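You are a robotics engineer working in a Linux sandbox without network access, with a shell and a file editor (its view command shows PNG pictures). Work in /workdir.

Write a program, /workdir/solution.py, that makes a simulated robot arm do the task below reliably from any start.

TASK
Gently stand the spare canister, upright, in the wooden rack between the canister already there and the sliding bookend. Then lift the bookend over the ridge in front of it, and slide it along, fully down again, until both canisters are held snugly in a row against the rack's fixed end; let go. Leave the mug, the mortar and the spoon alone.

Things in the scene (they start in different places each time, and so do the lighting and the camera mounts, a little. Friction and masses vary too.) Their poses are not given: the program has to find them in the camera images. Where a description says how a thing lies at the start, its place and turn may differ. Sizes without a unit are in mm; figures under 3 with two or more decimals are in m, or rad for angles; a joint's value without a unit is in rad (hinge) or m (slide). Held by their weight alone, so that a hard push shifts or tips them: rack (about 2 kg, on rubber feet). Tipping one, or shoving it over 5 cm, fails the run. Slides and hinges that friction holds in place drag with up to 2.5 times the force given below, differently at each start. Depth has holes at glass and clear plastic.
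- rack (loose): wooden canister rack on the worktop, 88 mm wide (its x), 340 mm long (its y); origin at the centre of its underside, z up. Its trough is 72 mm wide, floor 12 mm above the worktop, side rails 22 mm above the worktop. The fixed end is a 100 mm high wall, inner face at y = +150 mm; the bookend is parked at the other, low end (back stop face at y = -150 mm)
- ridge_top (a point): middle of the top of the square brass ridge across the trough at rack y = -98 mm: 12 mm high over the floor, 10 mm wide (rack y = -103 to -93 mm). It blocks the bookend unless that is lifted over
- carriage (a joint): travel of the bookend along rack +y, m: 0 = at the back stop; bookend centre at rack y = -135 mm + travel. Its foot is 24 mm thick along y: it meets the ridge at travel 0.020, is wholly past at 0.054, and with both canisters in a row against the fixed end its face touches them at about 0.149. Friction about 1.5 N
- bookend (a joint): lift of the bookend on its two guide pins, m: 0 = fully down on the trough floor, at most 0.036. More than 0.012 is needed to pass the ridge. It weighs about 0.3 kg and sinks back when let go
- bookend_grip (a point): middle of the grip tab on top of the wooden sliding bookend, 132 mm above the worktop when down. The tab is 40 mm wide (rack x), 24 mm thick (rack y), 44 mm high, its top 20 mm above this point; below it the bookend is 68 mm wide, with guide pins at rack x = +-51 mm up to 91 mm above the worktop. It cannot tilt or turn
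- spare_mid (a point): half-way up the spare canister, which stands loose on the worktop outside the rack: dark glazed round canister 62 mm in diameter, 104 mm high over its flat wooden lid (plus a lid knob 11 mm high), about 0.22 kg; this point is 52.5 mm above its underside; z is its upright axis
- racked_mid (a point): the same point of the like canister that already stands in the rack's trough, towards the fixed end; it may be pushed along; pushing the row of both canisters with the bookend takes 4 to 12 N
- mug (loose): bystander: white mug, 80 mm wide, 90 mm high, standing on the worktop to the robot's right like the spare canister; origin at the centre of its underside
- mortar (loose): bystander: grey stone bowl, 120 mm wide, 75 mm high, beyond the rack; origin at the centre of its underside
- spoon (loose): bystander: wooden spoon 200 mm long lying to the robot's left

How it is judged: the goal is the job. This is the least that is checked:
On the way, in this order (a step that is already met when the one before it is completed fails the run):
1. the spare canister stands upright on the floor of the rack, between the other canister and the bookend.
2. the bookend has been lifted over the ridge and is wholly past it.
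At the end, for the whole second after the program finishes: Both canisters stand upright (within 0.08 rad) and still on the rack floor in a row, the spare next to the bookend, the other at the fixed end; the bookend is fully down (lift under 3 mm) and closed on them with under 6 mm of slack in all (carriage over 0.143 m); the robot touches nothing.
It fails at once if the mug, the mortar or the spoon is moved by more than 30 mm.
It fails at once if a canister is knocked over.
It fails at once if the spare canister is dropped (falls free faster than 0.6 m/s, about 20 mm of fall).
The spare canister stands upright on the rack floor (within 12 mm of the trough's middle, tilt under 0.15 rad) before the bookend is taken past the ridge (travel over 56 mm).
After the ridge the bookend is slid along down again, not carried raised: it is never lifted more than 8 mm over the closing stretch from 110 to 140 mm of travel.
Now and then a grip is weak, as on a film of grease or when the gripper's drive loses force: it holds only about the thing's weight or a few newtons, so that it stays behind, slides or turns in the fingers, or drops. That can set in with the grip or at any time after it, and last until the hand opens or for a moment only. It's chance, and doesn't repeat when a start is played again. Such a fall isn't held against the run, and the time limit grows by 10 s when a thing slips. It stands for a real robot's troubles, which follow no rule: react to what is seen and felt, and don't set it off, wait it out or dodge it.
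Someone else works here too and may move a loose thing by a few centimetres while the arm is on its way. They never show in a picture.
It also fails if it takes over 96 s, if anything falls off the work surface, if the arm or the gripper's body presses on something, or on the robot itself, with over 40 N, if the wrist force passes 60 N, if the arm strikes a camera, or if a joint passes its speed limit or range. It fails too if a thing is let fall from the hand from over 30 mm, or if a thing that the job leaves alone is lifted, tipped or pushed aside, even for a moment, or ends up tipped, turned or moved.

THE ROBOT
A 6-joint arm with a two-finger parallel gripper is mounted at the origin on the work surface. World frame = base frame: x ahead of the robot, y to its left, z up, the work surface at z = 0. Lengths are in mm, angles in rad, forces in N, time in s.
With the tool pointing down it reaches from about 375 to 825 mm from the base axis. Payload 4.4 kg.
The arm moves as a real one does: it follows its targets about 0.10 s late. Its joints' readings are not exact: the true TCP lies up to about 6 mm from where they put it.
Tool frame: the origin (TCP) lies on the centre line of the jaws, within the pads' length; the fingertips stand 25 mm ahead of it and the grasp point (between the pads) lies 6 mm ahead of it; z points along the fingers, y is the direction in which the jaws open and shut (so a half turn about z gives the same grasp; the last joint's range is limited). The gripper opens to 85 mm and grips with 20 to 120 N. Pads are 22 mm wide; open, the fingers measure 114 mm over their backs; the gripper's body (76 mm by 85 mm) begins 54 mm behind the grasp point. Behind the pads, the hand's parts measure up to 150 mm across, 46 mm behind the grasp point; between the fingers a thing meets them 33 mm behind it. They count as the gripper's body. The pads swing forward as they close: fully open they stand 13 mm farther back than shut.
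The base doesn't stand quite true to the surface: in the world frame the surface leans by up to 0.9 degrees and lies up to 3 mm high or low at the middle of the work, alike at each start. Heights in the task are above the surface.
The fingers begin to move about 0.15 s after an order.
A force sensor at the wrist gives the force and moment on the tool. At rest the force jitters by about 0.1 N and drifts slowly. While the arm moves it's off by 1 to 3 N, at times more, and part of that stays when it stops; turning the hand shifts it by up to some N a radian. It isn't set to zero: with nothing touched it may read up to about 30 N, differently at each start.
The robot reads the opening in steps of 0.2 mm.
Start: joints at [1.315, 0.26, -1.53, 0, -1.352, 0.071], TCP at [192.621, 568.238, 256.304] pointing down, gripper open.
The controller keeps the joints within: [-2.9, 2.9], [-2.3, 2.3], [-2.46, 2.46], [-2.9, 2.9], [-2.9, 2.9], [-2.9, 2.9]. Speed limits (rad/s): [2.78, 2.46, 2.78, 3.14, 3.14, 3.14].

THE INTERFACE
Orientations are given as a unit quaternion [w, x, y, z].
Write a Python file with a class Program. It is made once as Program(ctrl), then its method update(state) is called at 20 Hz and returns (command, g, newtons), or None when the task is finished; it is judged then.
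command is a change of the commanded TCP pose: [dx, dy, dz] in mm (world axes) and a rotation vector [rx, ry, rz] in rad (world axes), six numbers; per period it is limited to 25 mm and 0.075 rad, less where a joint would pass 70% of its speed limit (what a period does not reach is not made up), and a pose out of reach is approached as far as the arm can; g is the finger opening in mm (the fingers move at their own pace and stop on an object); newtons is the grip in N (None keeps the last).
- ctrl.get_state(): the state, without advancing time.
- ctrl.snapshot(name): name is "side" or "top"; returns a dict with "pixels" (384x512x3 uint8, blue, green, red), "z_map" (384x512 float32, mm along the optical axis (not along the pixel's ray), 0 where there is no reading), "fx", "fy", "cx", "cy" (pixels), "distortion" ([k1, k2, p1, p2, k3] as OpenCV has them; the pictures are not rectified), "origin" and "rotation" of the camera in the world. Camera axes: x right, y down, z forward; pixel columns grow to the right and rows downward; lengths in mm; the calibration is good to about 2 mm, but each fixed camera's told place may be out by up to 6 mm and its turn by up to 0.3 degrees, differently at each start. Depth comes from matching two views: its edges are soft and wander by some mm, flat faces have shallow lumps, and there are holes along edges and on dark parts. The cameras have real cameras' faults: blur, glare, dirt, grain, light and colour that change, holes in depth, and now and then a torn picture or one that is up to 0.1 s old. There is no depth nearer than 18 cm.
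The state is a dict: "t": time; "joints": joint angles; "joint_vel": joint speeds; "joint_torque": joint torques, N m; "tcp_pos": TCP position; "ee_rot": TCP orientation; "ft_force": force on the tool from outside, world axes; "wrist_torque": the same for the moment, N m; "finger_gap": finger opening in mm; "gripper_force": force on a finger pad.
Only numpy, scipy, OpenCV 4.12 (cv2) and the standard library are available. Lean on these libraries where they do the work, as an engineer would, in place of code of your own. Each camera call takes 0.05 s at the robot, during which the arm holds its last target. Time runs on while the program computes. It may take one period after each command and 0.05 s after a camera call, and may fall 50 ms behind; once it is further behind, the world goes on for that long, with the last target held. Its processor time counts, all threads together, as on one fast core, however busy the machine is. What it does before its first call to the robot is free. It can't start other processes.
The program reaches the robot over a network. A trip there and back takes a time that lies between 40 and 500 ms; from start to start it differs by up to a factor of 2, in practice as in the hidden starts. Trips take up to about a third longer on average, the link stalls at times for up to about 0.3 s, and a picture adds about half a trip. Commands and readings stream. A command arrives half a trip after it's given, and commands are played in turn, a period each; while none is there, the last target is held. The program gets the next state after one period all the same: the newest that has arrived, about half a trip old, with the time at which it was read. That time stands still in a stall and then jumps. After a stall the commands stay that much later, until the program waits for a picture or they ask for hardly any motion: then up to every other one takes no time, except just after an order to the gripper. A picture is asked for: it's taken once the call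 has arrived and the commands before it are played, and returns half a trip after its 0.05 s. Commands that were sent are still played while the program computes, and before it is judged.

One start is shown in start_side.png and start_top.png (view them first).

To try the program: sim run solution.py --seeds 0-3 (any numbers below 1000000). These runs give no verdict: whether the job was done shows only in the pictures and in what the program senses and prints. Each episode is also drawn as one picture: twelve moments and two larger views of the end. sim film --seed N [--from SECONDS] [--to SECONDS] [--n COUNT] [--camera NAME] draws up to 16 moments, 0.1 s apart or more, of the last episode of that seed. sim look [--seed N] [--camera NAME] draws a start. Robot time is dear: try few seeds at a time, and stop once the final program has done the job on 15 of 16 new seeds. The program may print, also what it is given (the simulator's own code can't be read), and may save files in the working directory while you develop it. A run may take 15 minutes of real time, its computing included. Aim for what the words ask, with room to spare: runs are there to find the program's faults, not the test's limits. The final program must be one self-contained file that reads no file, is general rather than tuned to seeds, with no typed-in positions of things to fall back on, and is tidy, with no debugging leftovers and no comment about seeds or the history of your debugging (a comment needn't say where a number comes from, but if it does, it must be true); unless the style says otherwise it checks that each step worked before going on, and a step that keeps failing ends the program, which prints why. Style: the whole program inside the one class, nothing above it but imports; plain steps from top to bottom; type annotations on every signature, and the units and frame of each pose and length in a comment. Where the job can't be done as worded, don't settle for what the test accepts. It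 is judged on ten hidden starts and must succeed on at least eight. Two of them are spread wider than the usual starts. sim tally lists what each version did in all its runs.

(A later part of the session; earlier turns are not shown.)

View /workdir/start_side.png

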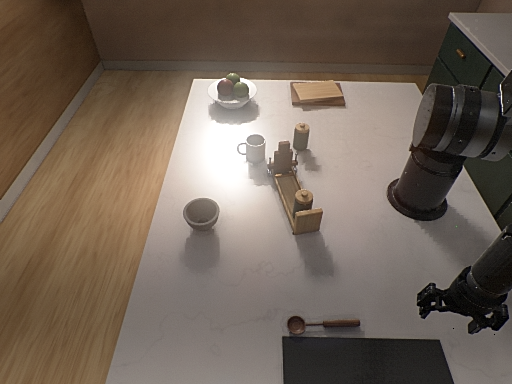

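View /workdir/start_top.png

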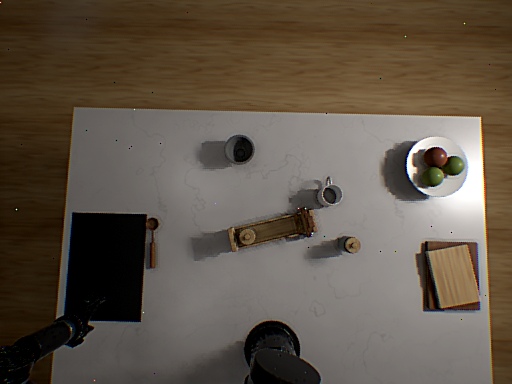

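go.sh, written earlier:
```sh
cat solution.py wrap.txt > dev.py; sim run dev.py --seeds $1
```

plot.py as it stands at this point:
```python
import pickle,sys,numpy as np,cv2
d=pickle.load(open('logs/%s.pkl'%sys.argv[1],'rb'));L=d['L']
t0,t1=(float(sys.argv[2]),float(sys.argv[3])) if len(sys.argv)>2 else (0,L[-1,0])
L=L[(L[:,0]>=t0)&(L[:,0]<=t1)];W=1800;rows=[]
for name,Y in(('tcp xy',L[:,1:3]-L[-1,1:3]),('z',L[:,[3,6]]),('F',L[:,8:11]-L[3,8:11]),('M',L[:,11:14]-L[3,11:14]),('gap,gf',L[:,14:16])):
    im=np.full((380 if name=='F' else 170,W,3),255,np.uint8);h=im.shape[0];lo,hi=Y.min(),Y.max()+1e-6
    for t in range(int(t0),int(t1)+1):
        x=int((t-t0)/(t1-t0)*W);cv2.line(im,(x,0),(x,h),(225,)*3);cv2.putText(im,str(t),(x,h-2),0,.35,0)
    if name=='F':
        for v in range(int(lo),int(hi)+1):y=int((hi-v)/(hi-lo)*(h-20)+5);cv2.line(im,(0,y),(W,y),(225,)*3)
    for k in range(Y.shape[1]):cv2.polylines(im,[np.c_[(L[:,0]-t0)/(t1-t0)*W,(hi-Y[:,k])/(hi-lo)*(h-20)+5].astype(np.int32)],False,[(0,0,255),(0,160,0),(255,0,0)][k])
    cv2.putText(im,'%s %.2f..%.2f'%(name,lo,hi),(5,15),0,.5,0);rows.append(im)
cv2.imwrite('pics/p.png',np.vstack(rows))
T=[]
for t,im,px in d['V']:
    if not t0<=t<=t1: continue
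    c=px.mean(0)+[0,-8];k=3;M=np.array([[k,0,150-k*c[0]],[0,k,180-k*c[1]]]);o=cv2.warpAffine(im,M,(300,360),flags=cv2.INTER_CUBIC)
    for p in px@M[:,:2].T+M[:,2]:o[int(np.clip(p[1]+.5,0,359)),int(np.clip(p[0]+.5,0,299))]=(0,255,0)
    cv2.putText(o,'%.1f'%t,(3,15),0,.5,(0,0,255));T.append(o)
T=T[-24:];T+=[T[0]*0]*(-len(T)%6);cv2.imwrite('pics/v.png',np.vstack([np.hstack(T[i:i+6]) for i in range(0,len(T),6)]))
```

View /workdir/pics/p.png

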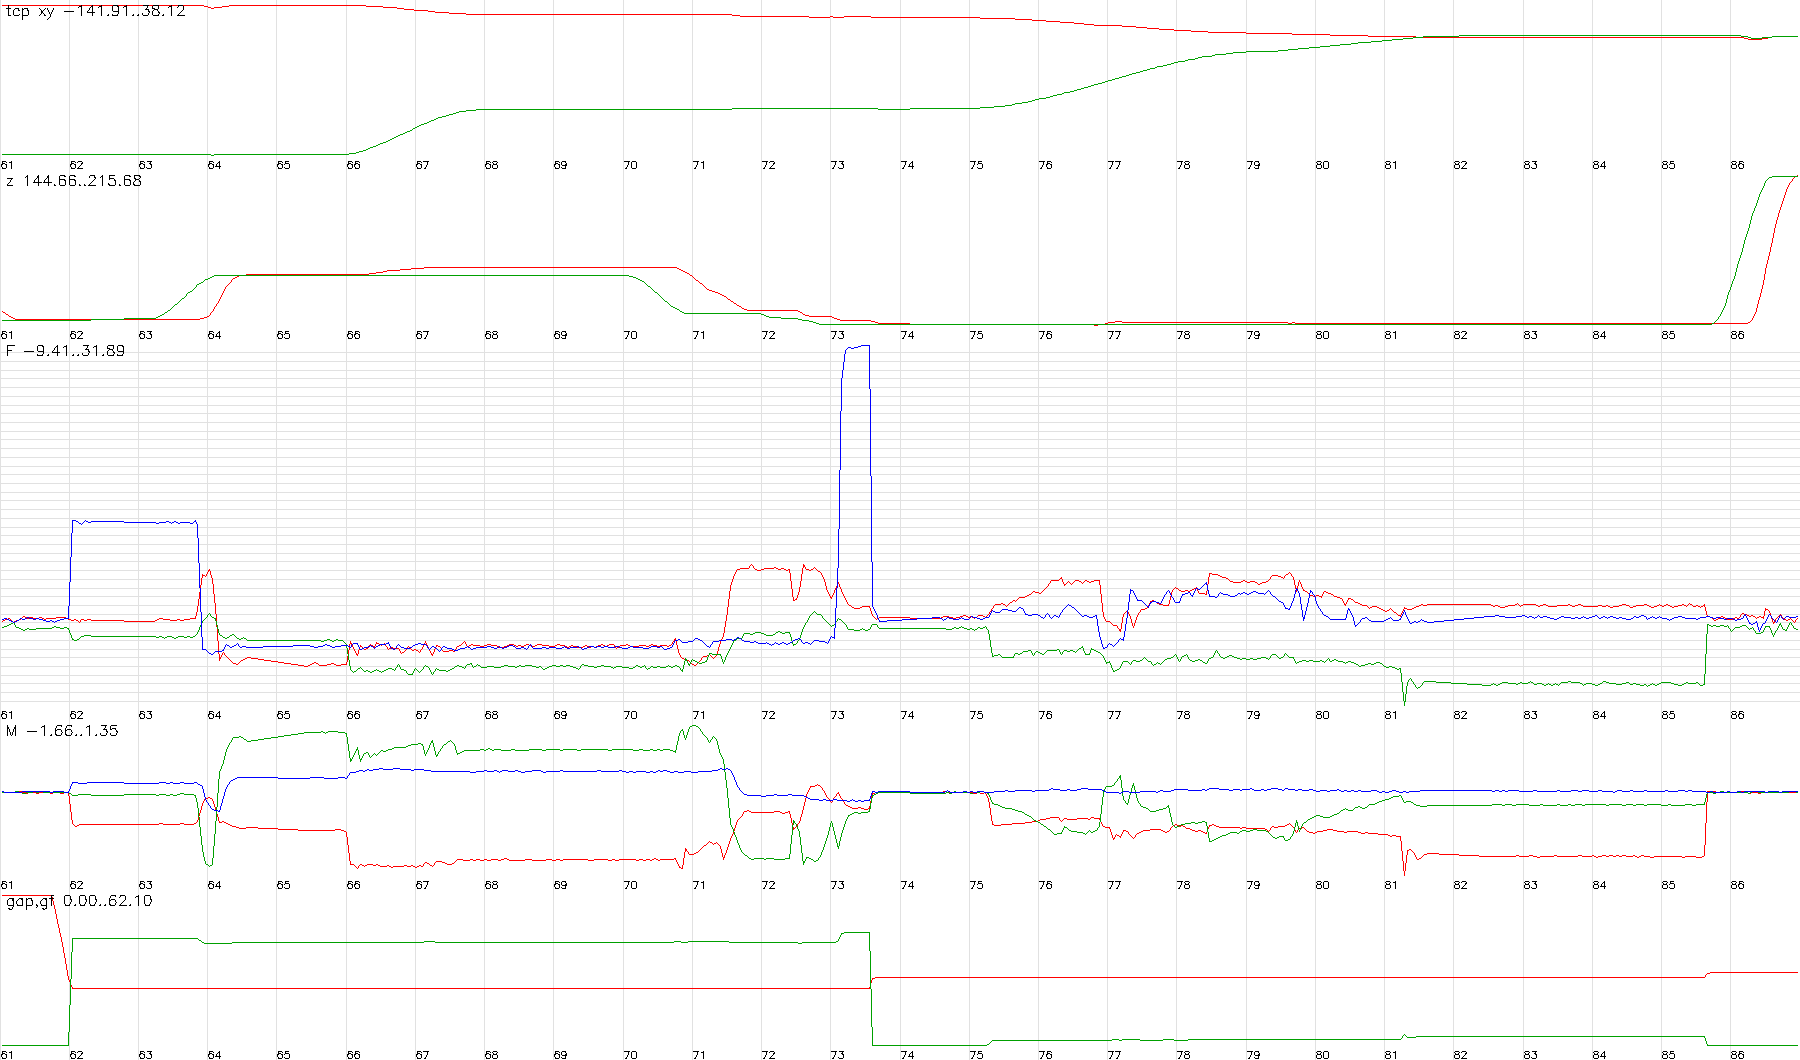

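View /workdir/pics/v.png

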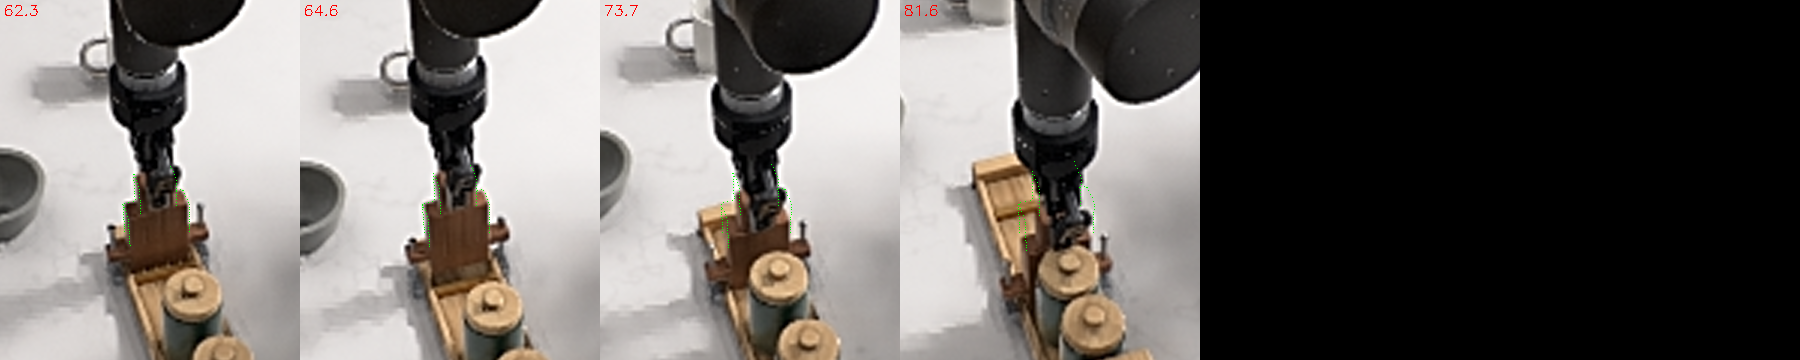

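```bash
cd /workdir; python3 - <<'E'
s=open('wrap.txt').read()
s=s.replace("shots=s.ctrl.shots, state=st), open('logs/%s.pkl' % k, 'wb')); print('log', k)","state=st), open('logs/%s.pkl' % k, 'wb')); print('log', k)\n            _pk.dump([(n, t, {**x, 'z_map': (x['z_map'] * 8).clip(0, 65000).astype(np.uint16)}) for n, t, x in s.ctrl.shots[:56]], open('logs/%s.shots' % k, 'wb'))")
s=s.replace("view['colour'].clip(0, 255).astype(np.uint8), s._project","cv2.imencode('.jpg', view['colour'].clip(0, 255).astype(np.uint8), [1, 97])[1], s._project")
open('wrap.txt','w').write(s)
s=open('plot.py').read()
s=s.replace("    c=px.mean","    im=cv2.imdecode(im,1);c=px.mean").replace("T=T[-24:];","T=T[-40:];").replace("%6)","%8)").replace("i+6","i+8").replace("len(T),6","len(T),8").replace("150-k","120-k").replace("(300,360)","(240,340)").replace("359","339").replace("299","239")
open('plot.py','w').write(s)
E
sh go.sh 0; cat logs/50135.txt; python3 plot.py 50135
```

View /workdir/pics/p.png

View /workdir/pics/v.png

```text
seed 0: ran (78.66 s, 3.85 s of it while the program computed)
  peaks (forces smoothed over 0.04 s; joint_speed as a share of its limit): {'wrist_N': 29.81, 'joint_speed': 0.42}
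  printed:
    Failed to lift the bookend over the ridge: it slipped or caught on the ridge.
    Failed to lift the bookend over the ridge: it slipped or caught on the ridge.
    Failed to lift the bookend over the ridge: it is not past the ridge.
    Done: the bookend is closed on both canisters.
    log 50135
seed 0 drawn, picture: /workdir/pics/film_9_0.png
1 run
1.5 rack [553.5  34.  -16.1] [16.7 10.1]
1.5 bookend 7.5 0.0 tcp [-498.2  546.5  251.5] [18.6 12.5]
1.5 can [587.8 139.4  12. ] inrack [  3.6 110.8  12. ] tcp-can jaw/perp/z [-398.4  428.5  239.5] [13.7  9. ]
1.5 can [ 593.5 -376.5    0. ] inrack [ 152.6 -383.2    0. ] tcp-can jaw/perp/z [-404.1  944.4  251.5] [16.7 11.1]
8.3 move True [ 593.5 -376.5  150. ] -104.2 err [-1.3  1.5 -3. ] dF [ 0.   0.1 -0.5] gap 85.0
8.9 wrist [ 0.5 11.5  0. ] [19.5 13.3]
8.9 can [ 593. -389.    0.] inrack [ 152.9 -384.1    0. ] tcp-can jaw/perp/z [-12.5  -3.7 149.8] [16.  10.7]
9.7 move True [ 593. -389.  150.] -104.4 err [ 1.4 -2.4  1.3] dF [ 0.1 -0.2 -0.3] gap 85.0
10.2 wrist [0. 0. 0.] [18.4 12.6]
10.2 can [ 593.  -386.5    0. ] inrack [ 152.2 -381.7    0. ] tcp-can jaw/perp/z [  3.9   0.4 149.9] [16.1 11. ]
10.2 rack [553.5  22.  -16. ] [16.   9.8]
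12.4 move True [ 593.  -386.5   95. ] -104.4 err [0.3 1.3 0.1] dF [-0.1  0.6  0.1] gap 85.0
13.0 jaws 61.2 22.5 dF [-1.   0.  17.6]
14.0 move True [ 593.  -386.5  109. ] -104.4 err [0.1 0.3 0.8] dF [  0.6  -0.6 -20.3] gap 61.2
14.5 can [ 592.  -388.3   11.1] inrack [ 149.8 -383.9   11.1] tcp-can jaw/perp/z [-2.2  0.5 99. ] [14.1  9.5]
18.6 move True [704. -36. 109.] -107.6 err [-0.  -0.3  0.5] dF [ 0.1  0.2 -0.2] gap 61.2
20.8 move True [652.8  23.6 109. ] -49.3 err [-0.8  1.3  1.6] dF [-0.2  0.5 -0.1] gap 61.2
22.5 move True [652.8  23.6 129. ] -16.0 err [1.3 0.4 3. ] dF [-0.1  0.3 -0.2] gap 61.2
23.0 wrist [-2.5 -0.5  0. ] [20.3 14.3]
23.0 rack [556.5  22.5 -16.5] [16.1 10. ]
23.0 can [653.5  24.9  36.6] inrack [92.3 29.9 36.6] tcp-can jaw/perp/z [ 0.3 -1.  94. ] [18.4 12.2]
25.3 move True [563.8  48.9 129. ] -16.5 err [0.1 0.  0.6] dF [-0.  -0.7  0.2] gap 61.2
25.8 wrist [ 1.  -0.5  0. ] [17.4 11.9]
25.8 rack [554.5  23.  -16. ] [13.8  9.3]
25.8 can [563.7  52.3  36.1] inrack [ 0.8 30.7 36.1] tcp-can jaw/perp/z [ 0.9 -2.9 93.5] [17.2 11.4]
27.6 move True [562.2  47.3 109.5] -16.5 err [0.4 0.4 1.6] dF [0.2 0.5 0. ] gap 61.2
29.4 lower 105.5 105.5 [562.2  47.3 105.5] err [0.1 0.4 0. ] dF [-0.4  1.9  7.2]
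30.1 jaws 85.0 0.0 dF [ 0.6 -1.6 -4.4]
31.5 move True [562.2  47.3 172. ] -16.5 err [1.2 0.3 3.2] dF [ 0.1 -0.2 -0. ] gap 85.0
32.0 rack [555.5  22.5 -15.6] [13.5  9.2]
32.0 can [561.9  48.7  11.5] inrack [-0.9 26.9 11.5] tcp-can jaw/perp/z [  1.1  -0.9 161.3] [17.  10.7]
34.7 move True [ 521.3 -100.3  205. ] -105.6 err [0.6 0.3 2.2] dF [-0.1  0.3  0.6] gap 85.0
35.2 wrist [1.5 0.  0. ] [21.9 15.6]
35.2 rack [553.5  23.5 -16.7] [16.3 10.1]
35.2 bookend 6.5 -2.0 tcp [  4.8   6.9 205.6] [18.4 12.5]
35.2 bookend 7.5 0.0 tcp [  4.8   6.9 205.6] [18.2 12.4]
37.2 move True [516.8 -98.6 149. ] -106.7 err [-0.1  0.3  0.6] dF [-0.1 -0.2  0.1] gap 54.0
37.9 jaws 23.6 27.5 dF [-0.7  0.9  7.6]
38.9 move True [516.8 -98.6 170. ] -106.7 err [-1.1  0.3 -1.1] dF [ -4.3  -0.4 -10.9] gap 23.6
39.5 bookend 7.4 19.5 tcp [ -1.    7.4 169.4] [16.8 11.1]
42.0 move True [527.9 -57.5 168.4] -106.7 err [1.5 1.3 0. ] dF [-7.6  7.5  0.2] gap 23.6
42.0 move False [527.9 -57.5 168.4] -106.7 err [1.5 1.3 0. ] dF [1.4 3.1 0.5] gap 23.6
43.0 move True [527.6 -57.2 162.5] -106.7 err [2.1 0.5 2.6] dF [ 1.5 -2.3 -0.1] gap 23.6
43.3 jaws 28.4 0.0 dF [ 6.2 -0.3  0.7]
44.4 move True [527.6 -57.2 205. ] -106.7 err [2.1 0.1 2.9] dF [-4.2 -0.7  1.8] gap 29.0
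44.7 move True [529.6 -56.1 205. ] -106.7 err [-0.8 -0.8  1.2] dF [ 0.2 -0.1  0.3] gap 29.0
45.3 wrist [1.  0.5 0. ] [23.  16.3]
45.3 rack [552.5  22.  -16.7] [15.6  9.9]
45.3 bookend 48.8 11.5 tcp [ -1.2  52.2 203.4] [17.1 10.9]
45.3 bookend 48.8 12.0 tcp [ -1.2  52.2 203.4] [17.1 10.8]
46.9 move True [527.7 -60.5 161. ] -106.7 err [-0.4  0.4  0.2] dF [-0.1  0.2  0.1] gap 54.0
47.6 jaws 23.6 25.0 dF [ 1.4  6.3 12.4]
49.0 move True [527.7 -60.5 170. ] -106.7 err [-2.   0.4 -5.7] dF [  4.2  -6.3 -15.5] gap 23.6
49.5 bookend 48.6 18.5 tcp [ -2.1  48.7 164.3] [14.7 10.8]
50.9 move True [530.4 -48.7 170.4] -106.7 err [1.3 2.1 0.2] dF [0.7 5.4 1.1] gap 23.6
50.9 move False [530.4 -48.7 170.4] -106.7 err [1.3 2.1 0.2] dF [-10.2   4.3   0.6] gap 23.6
52.3 move True [529.7 -48.4 150.5] -106.7 err [1.6 0.3 1.8] dF [10.6 -3.5 -0.6] gap 23.6
52.7 jaws 28.8 0.0 dF [-2.9 -0.5  1.4]
53.8 move True [529.7 -48.4 205. ] -106.7 err [1.9 0.3 2.8] dF [-2.9 -0.4  1.6] gap 29.0
54.3 move True [531.9 -46.7 205. ] -106.7 err [-1.3 -1.5 -0.3] dF [ 0.2 -0.5  0.3] gap 29.0
54.8 wrist [-0.5 -1.   0. ] [23.2 16.6]
54.8 rack [552.5  23.  -16.7] [15.3  9.2]
54.8 bookend 58.8 0.0 tcp [ -1.1  61.8 203.5] [15.3 10.1]
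54.8 bookend 58.8 0.0 tcp [ -1.1  61.8 203.5] [15.7 10.1]
56.7 move True [530.6 -50.  149. ] -106.7 err [-0.3  0.3  0.2] dF [ 0.2 -0.1 -0. ] gap 54.0
57.2 jaws 29.2 0.0 dF [-0.3  0.   0.2]
57.7 rack [554.   23.5 -15.8] [15.3  9.3]
57.7 bookend 56.3 0.0 tcp [ -2.8  58.2 149. ] [14.6  9.5]
58.9 move True [532.6 -52.2 205. ] -105.8 err [1.7 0.1 3.1] dF [ 0.2  0.2 -0. ] gap 29.0
59.5 wrist [-1.  1.  0.] [24.  17.3]
59.5 rack [555.   22.5 -16.3] [15.7  9.4]
59.5 bookend 56.3 2.0 tcp [  0.7  57.5 206.5] [16.1  9.9]
59.5 bookend 56.3 0.0 tcp [  0.7  57.5 206.5] [16. 10.]
61.3 move True [532.9 -53.  149. ] -106.3 err [-0.2  0.3  0.4] dF [-0.1  0.1 -0. ] gap 54.0
62.0 jaws 23.6 26.7 dF [0.3 2.  6.2]
63.1 move True [532.9 -53.  170. ] -106.3 err [-1.3  0.2 -1.2] dF [-6.4 -2.9 -9.1] gap 23.6
63.7 bookend 56.2 21.0 tcp [ -1.3  56.2 168.9] [15.2 10.4]
65.1 move True [535.2 -41.4 167.8] -106.3 err [-0.  -3.4  3.9] dF [-0.4  0.1 -0.2] gap 23.6
66.4 move True [533.8 -41.9 150.5] -106.3 err [ 2.1 -0.2  1.8] dF [10.5 -2.9  0.4] gap 23.6
66.9 jaws 29.0 0.0 dF [-0.5  2.9  1.5]
67.5 rack [555.   23.  -16.3] [15.6  9.5]
67.5 bookend 63.8 0.0 tcp [ -2.1  66.6 150.3] [14.7  9.5]
71.0 move True [555.5  32.2 149.8] -106.3 err [-0.1  0.4  0.5] dF [-2.3 -3.4  2.6] gap 29.0
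71.6 rack [553.5  23.5 -17.9] [15.5  9.3]
71.6 bookend 146.8 0.0 tcp [ -1.  144.3 150.2] [13.6  9.1]
71.6 can [589.6 129.8  12. ] inrack [  1.7 112.2  12. ] tcp-can jaw/perp/z [102.8  -5.4 138.2] [16.4 10.9]
71.6 can [564.5  65.8  12. ] inrack [-2.5 43.6 12. ] tcp-can jaw/perp/z [ 34.4   0.6 138.2] [14.7  8.2]
74.9 move True [559.9  47.4 149.8] -106.3 err [-0.4  0.   0.5] dF [-3.9 -5.3  0.5] gap 29.0
76.3 move True [559.2  45.  220. ] -106.3 err [0.6 0.6 0.4] dF [ 3.   9.5 -2.7] gap 29.0
77.1 rack [557.   26.5 -16.3] [15.6  9.6]
77.1 bookend 148.0 0.0 tcp [ -2.6 153.6 221.2] [16.1 10.4]
77.1 can [592.  140.2  12. ] inrack [  1.6 118.9  12. ] tcp-can jaw/perp/z [100.3  -4.2 209.2] [16.4 10.6]
77.1 can [570.   81.7  12. ] inrack [-3.  56.6 12. ] tcp-can jaw/perp/z [ 38.    0.4 209.2] [15.2  8.6]
```

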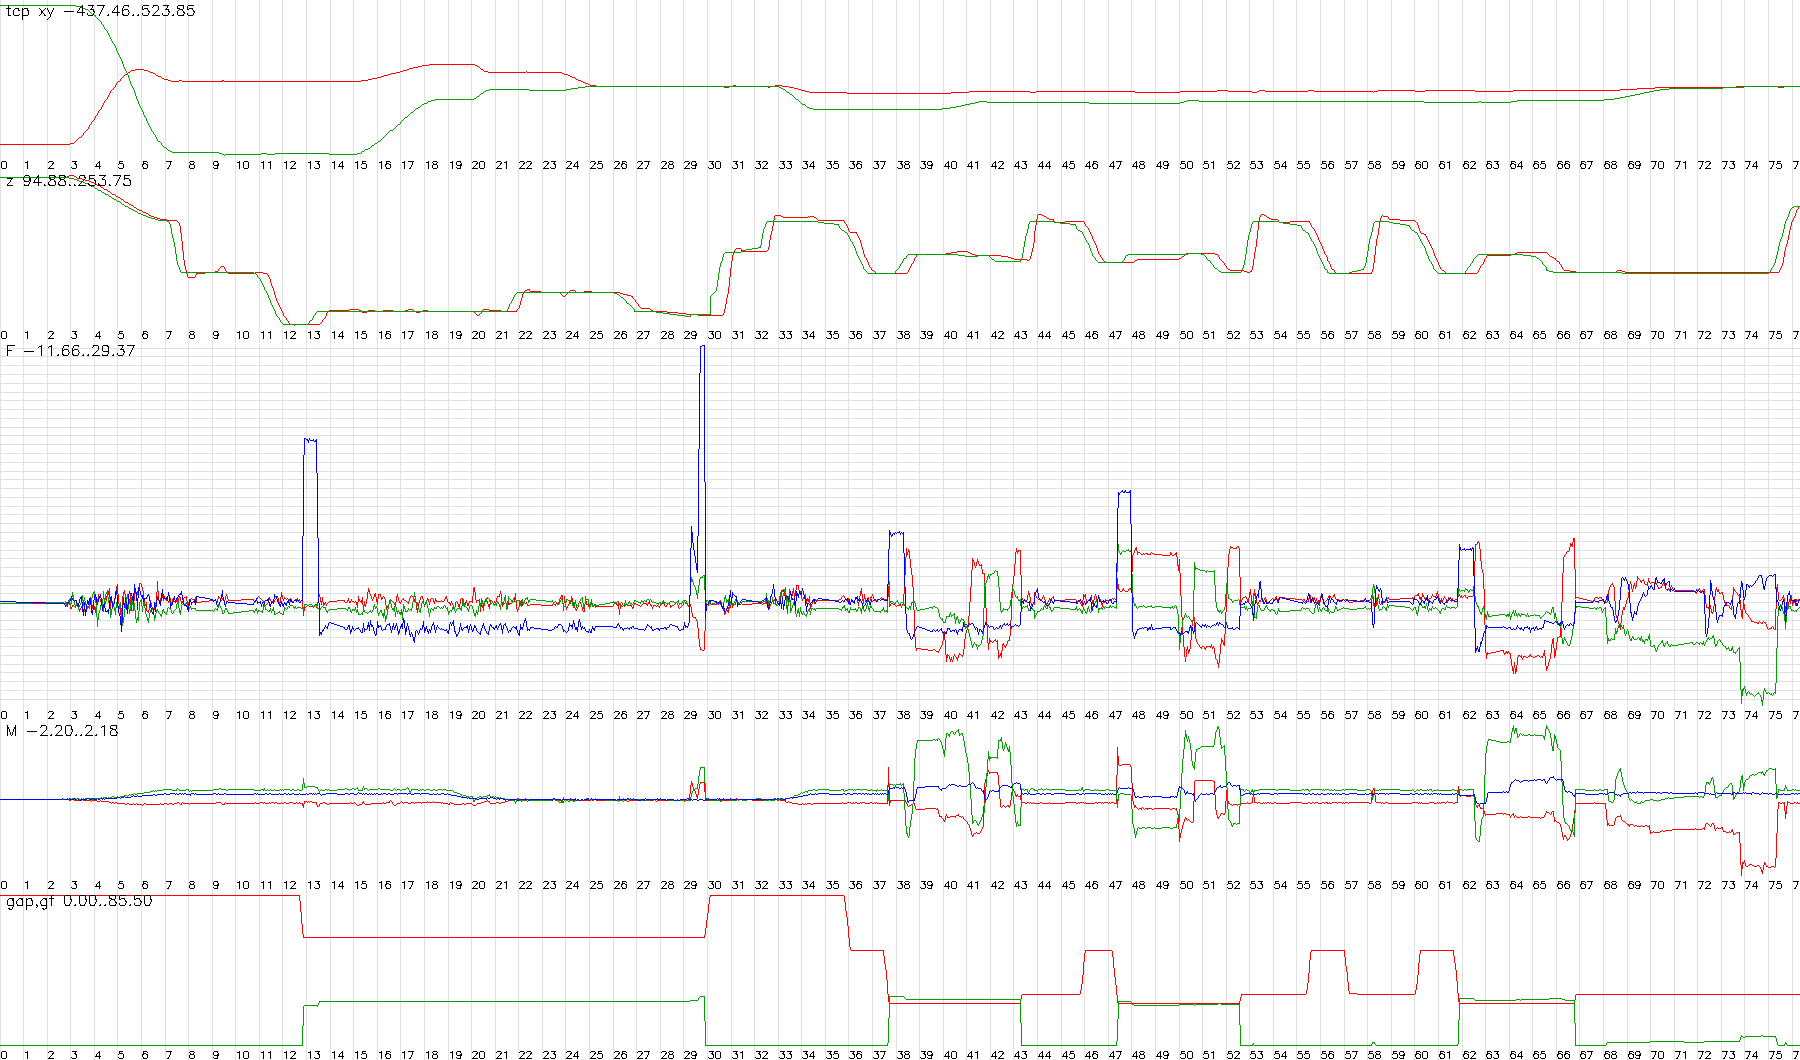

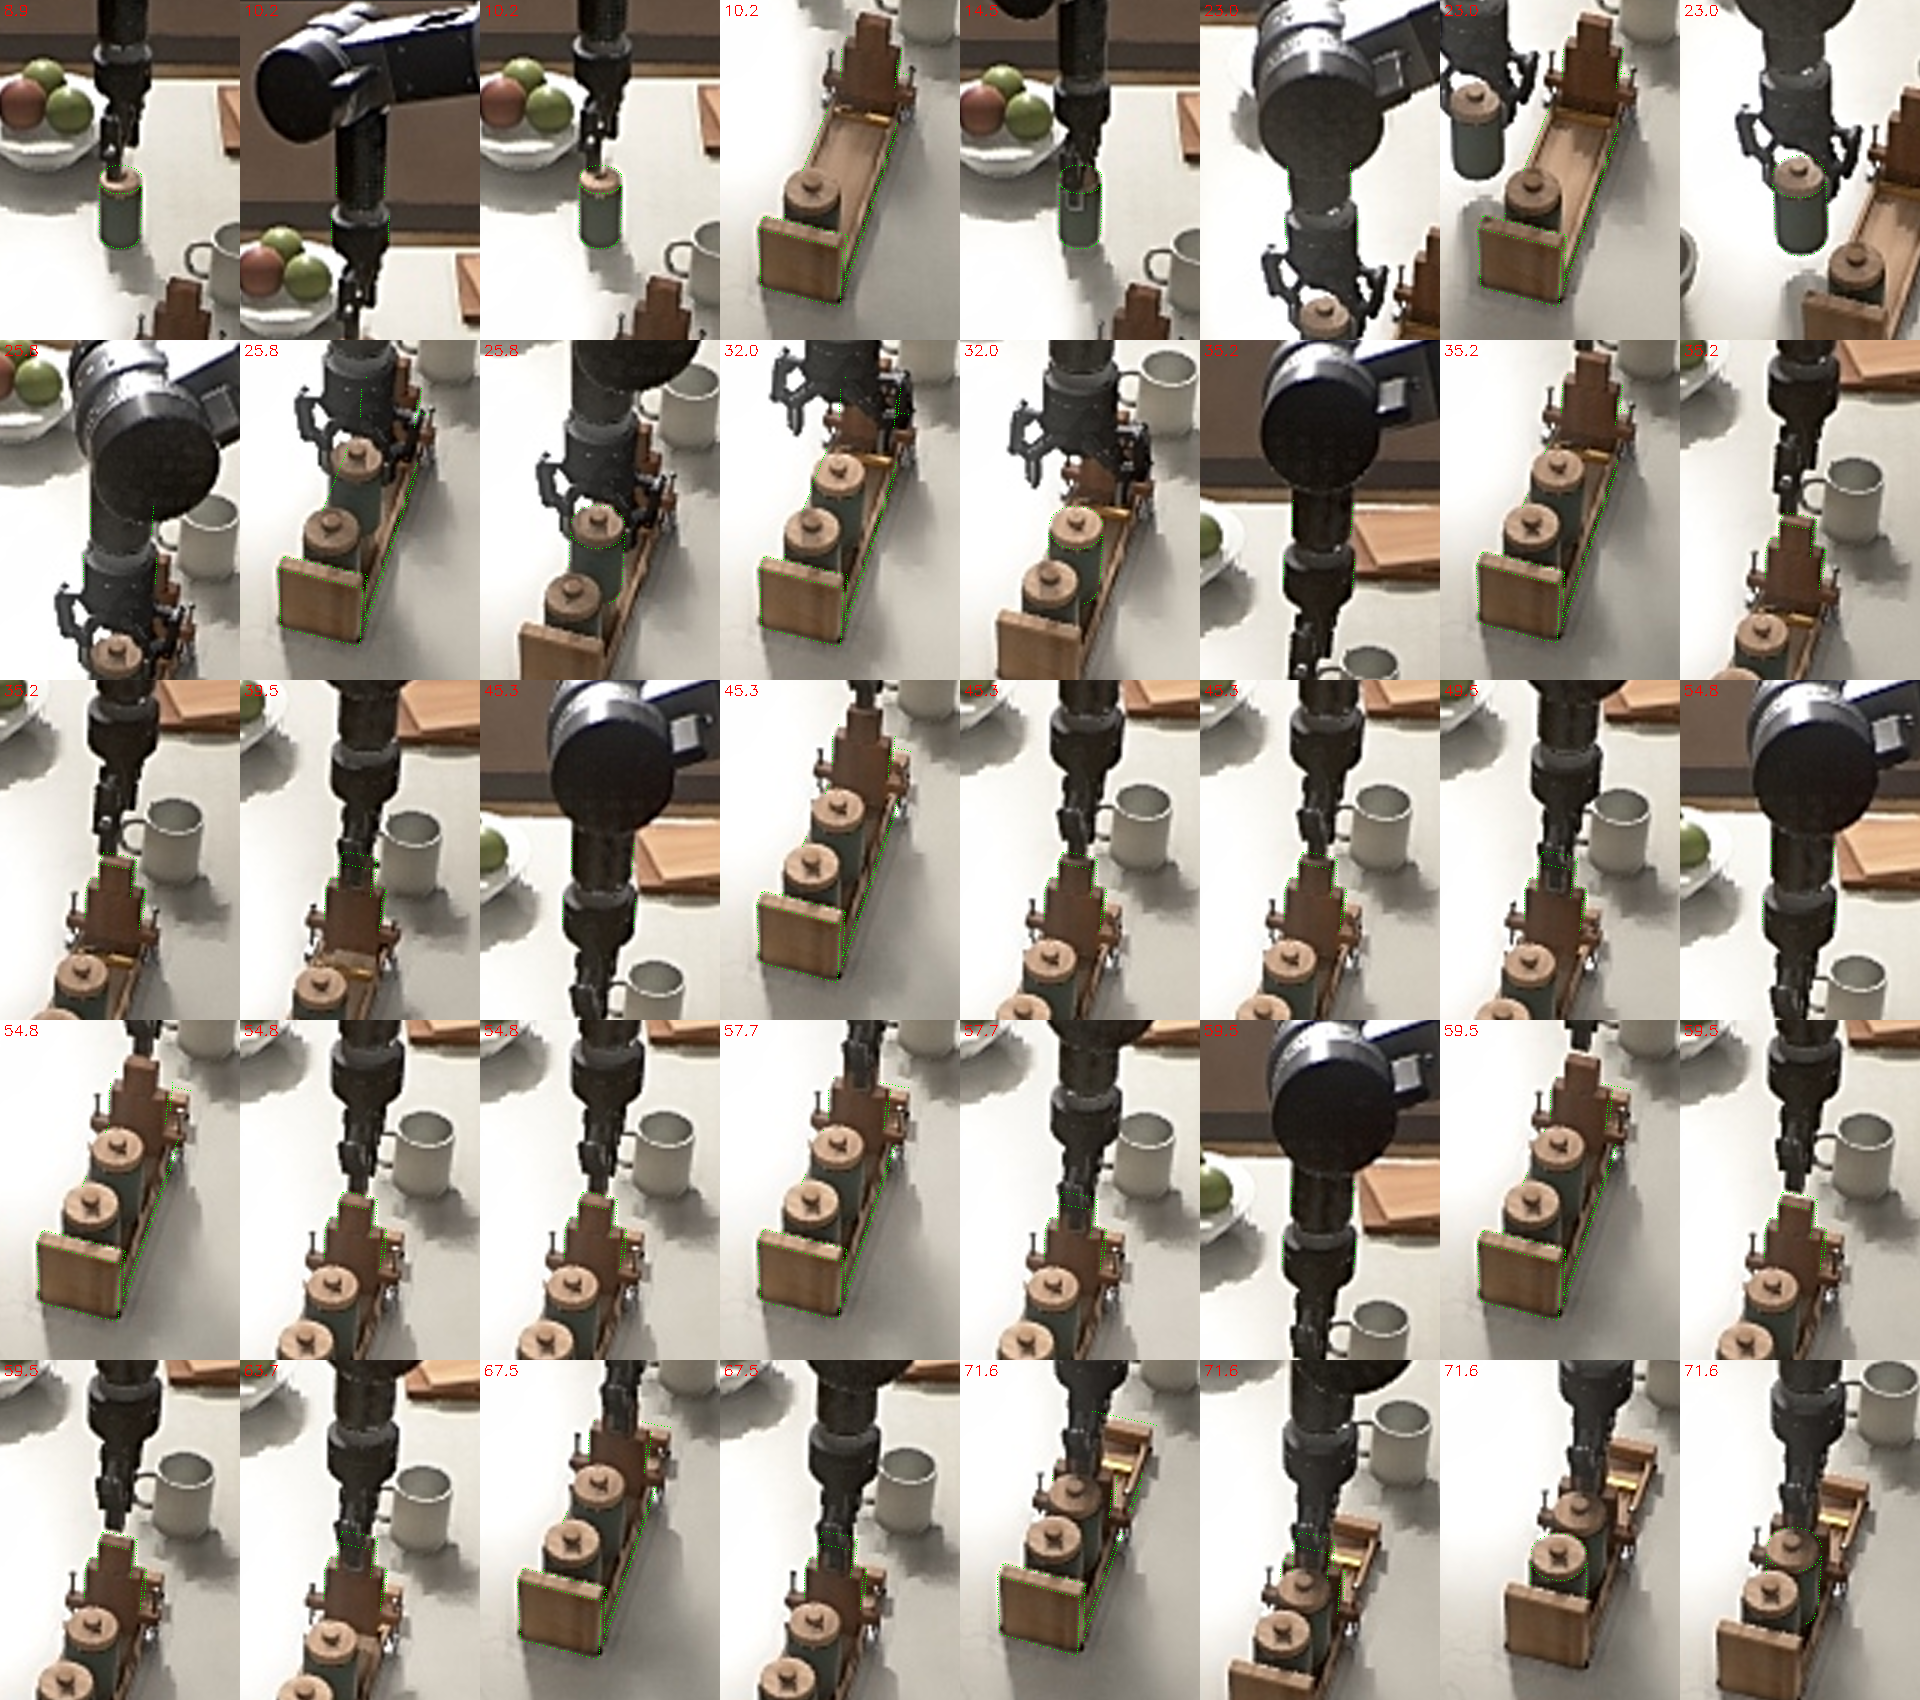

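```bash
cd /workdir; cat > rep.py <<'E'
import pickle,numpy as np,cv2,solution,sys
np.set_printoptions(precision=1,suppress=True,linewidth=200)
class C:
    def __init__(s,k):
        s.d=pickle.load(open('logs/%s.pkl'%k,'rb'));s.S=pickle.load(open('logs/%s.shots'%k,'rb'));s.i=-1
    def get_state(s): return s.d['state']
    def snapshot(s,n): s.i+=1;x=s.S[s.i][2];return {**x,'z_map':x['z_map'].astype(np.float32)/8}
E
python3 - <<'E'
from rep import *
c=C('50135');p=solution.Program(c);p._survey();print(len(c.S),[round(s[1],1) for s in c.S])
c.i=len(c.S)-4;v=p._look(3);p.travel=149;p.row=[119,57];p._fit_rack(v,12);print(p.rack)
o=cv2.resize(v['colour'],None,fx=12,fy=12,interpolation=cv2.INTER_CUBIC).clip(0,255).astype(np.uint8)
for y,z,col in((-168,40,(0,0,255)),(-150,40,(0,0,255)),(-168,30,(0,255,0)),(-150,30,(0,255,0)),(-103,24,(255,0,0)),(-93,24,(255,0,0)),(-93,12,(255,0,0))):
    q=(p._project(v,p._from_rack(np.array([[-44,y,z],[44,y,z]],float)))[0]+.5)*12;cv2.line(o,q[0].astype(int),q[1].astype(int),col)
q=q.mean(0).astype(int);cv2.imwrite('pics/a.png',o[q[1]-400:q[1]+400,q[0]-500:q[0]+400])
E
```

View /workdir/pics/a.png

```text
41 [0.2, 0.4, 0.7, 1.0, 1.2, 1.5, 8.6, 8.9, 10.0, 10.2, 14.2, 14.5, 22.8, 23.0, 25.6, 25.8, 31.8, 32.0, 35.0, 35.2, 39.2, 39.5, 45.0, 45.3, 49.2, 49.5, 54.6, 54.8, 57.5, 57.7, 59.2, 59.5, 63.4, 63.7, 67.2, 67.5, 71.3, 71.6, 76.6, 76.9, 77.1]
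[557.   37.5  -0.3]
```

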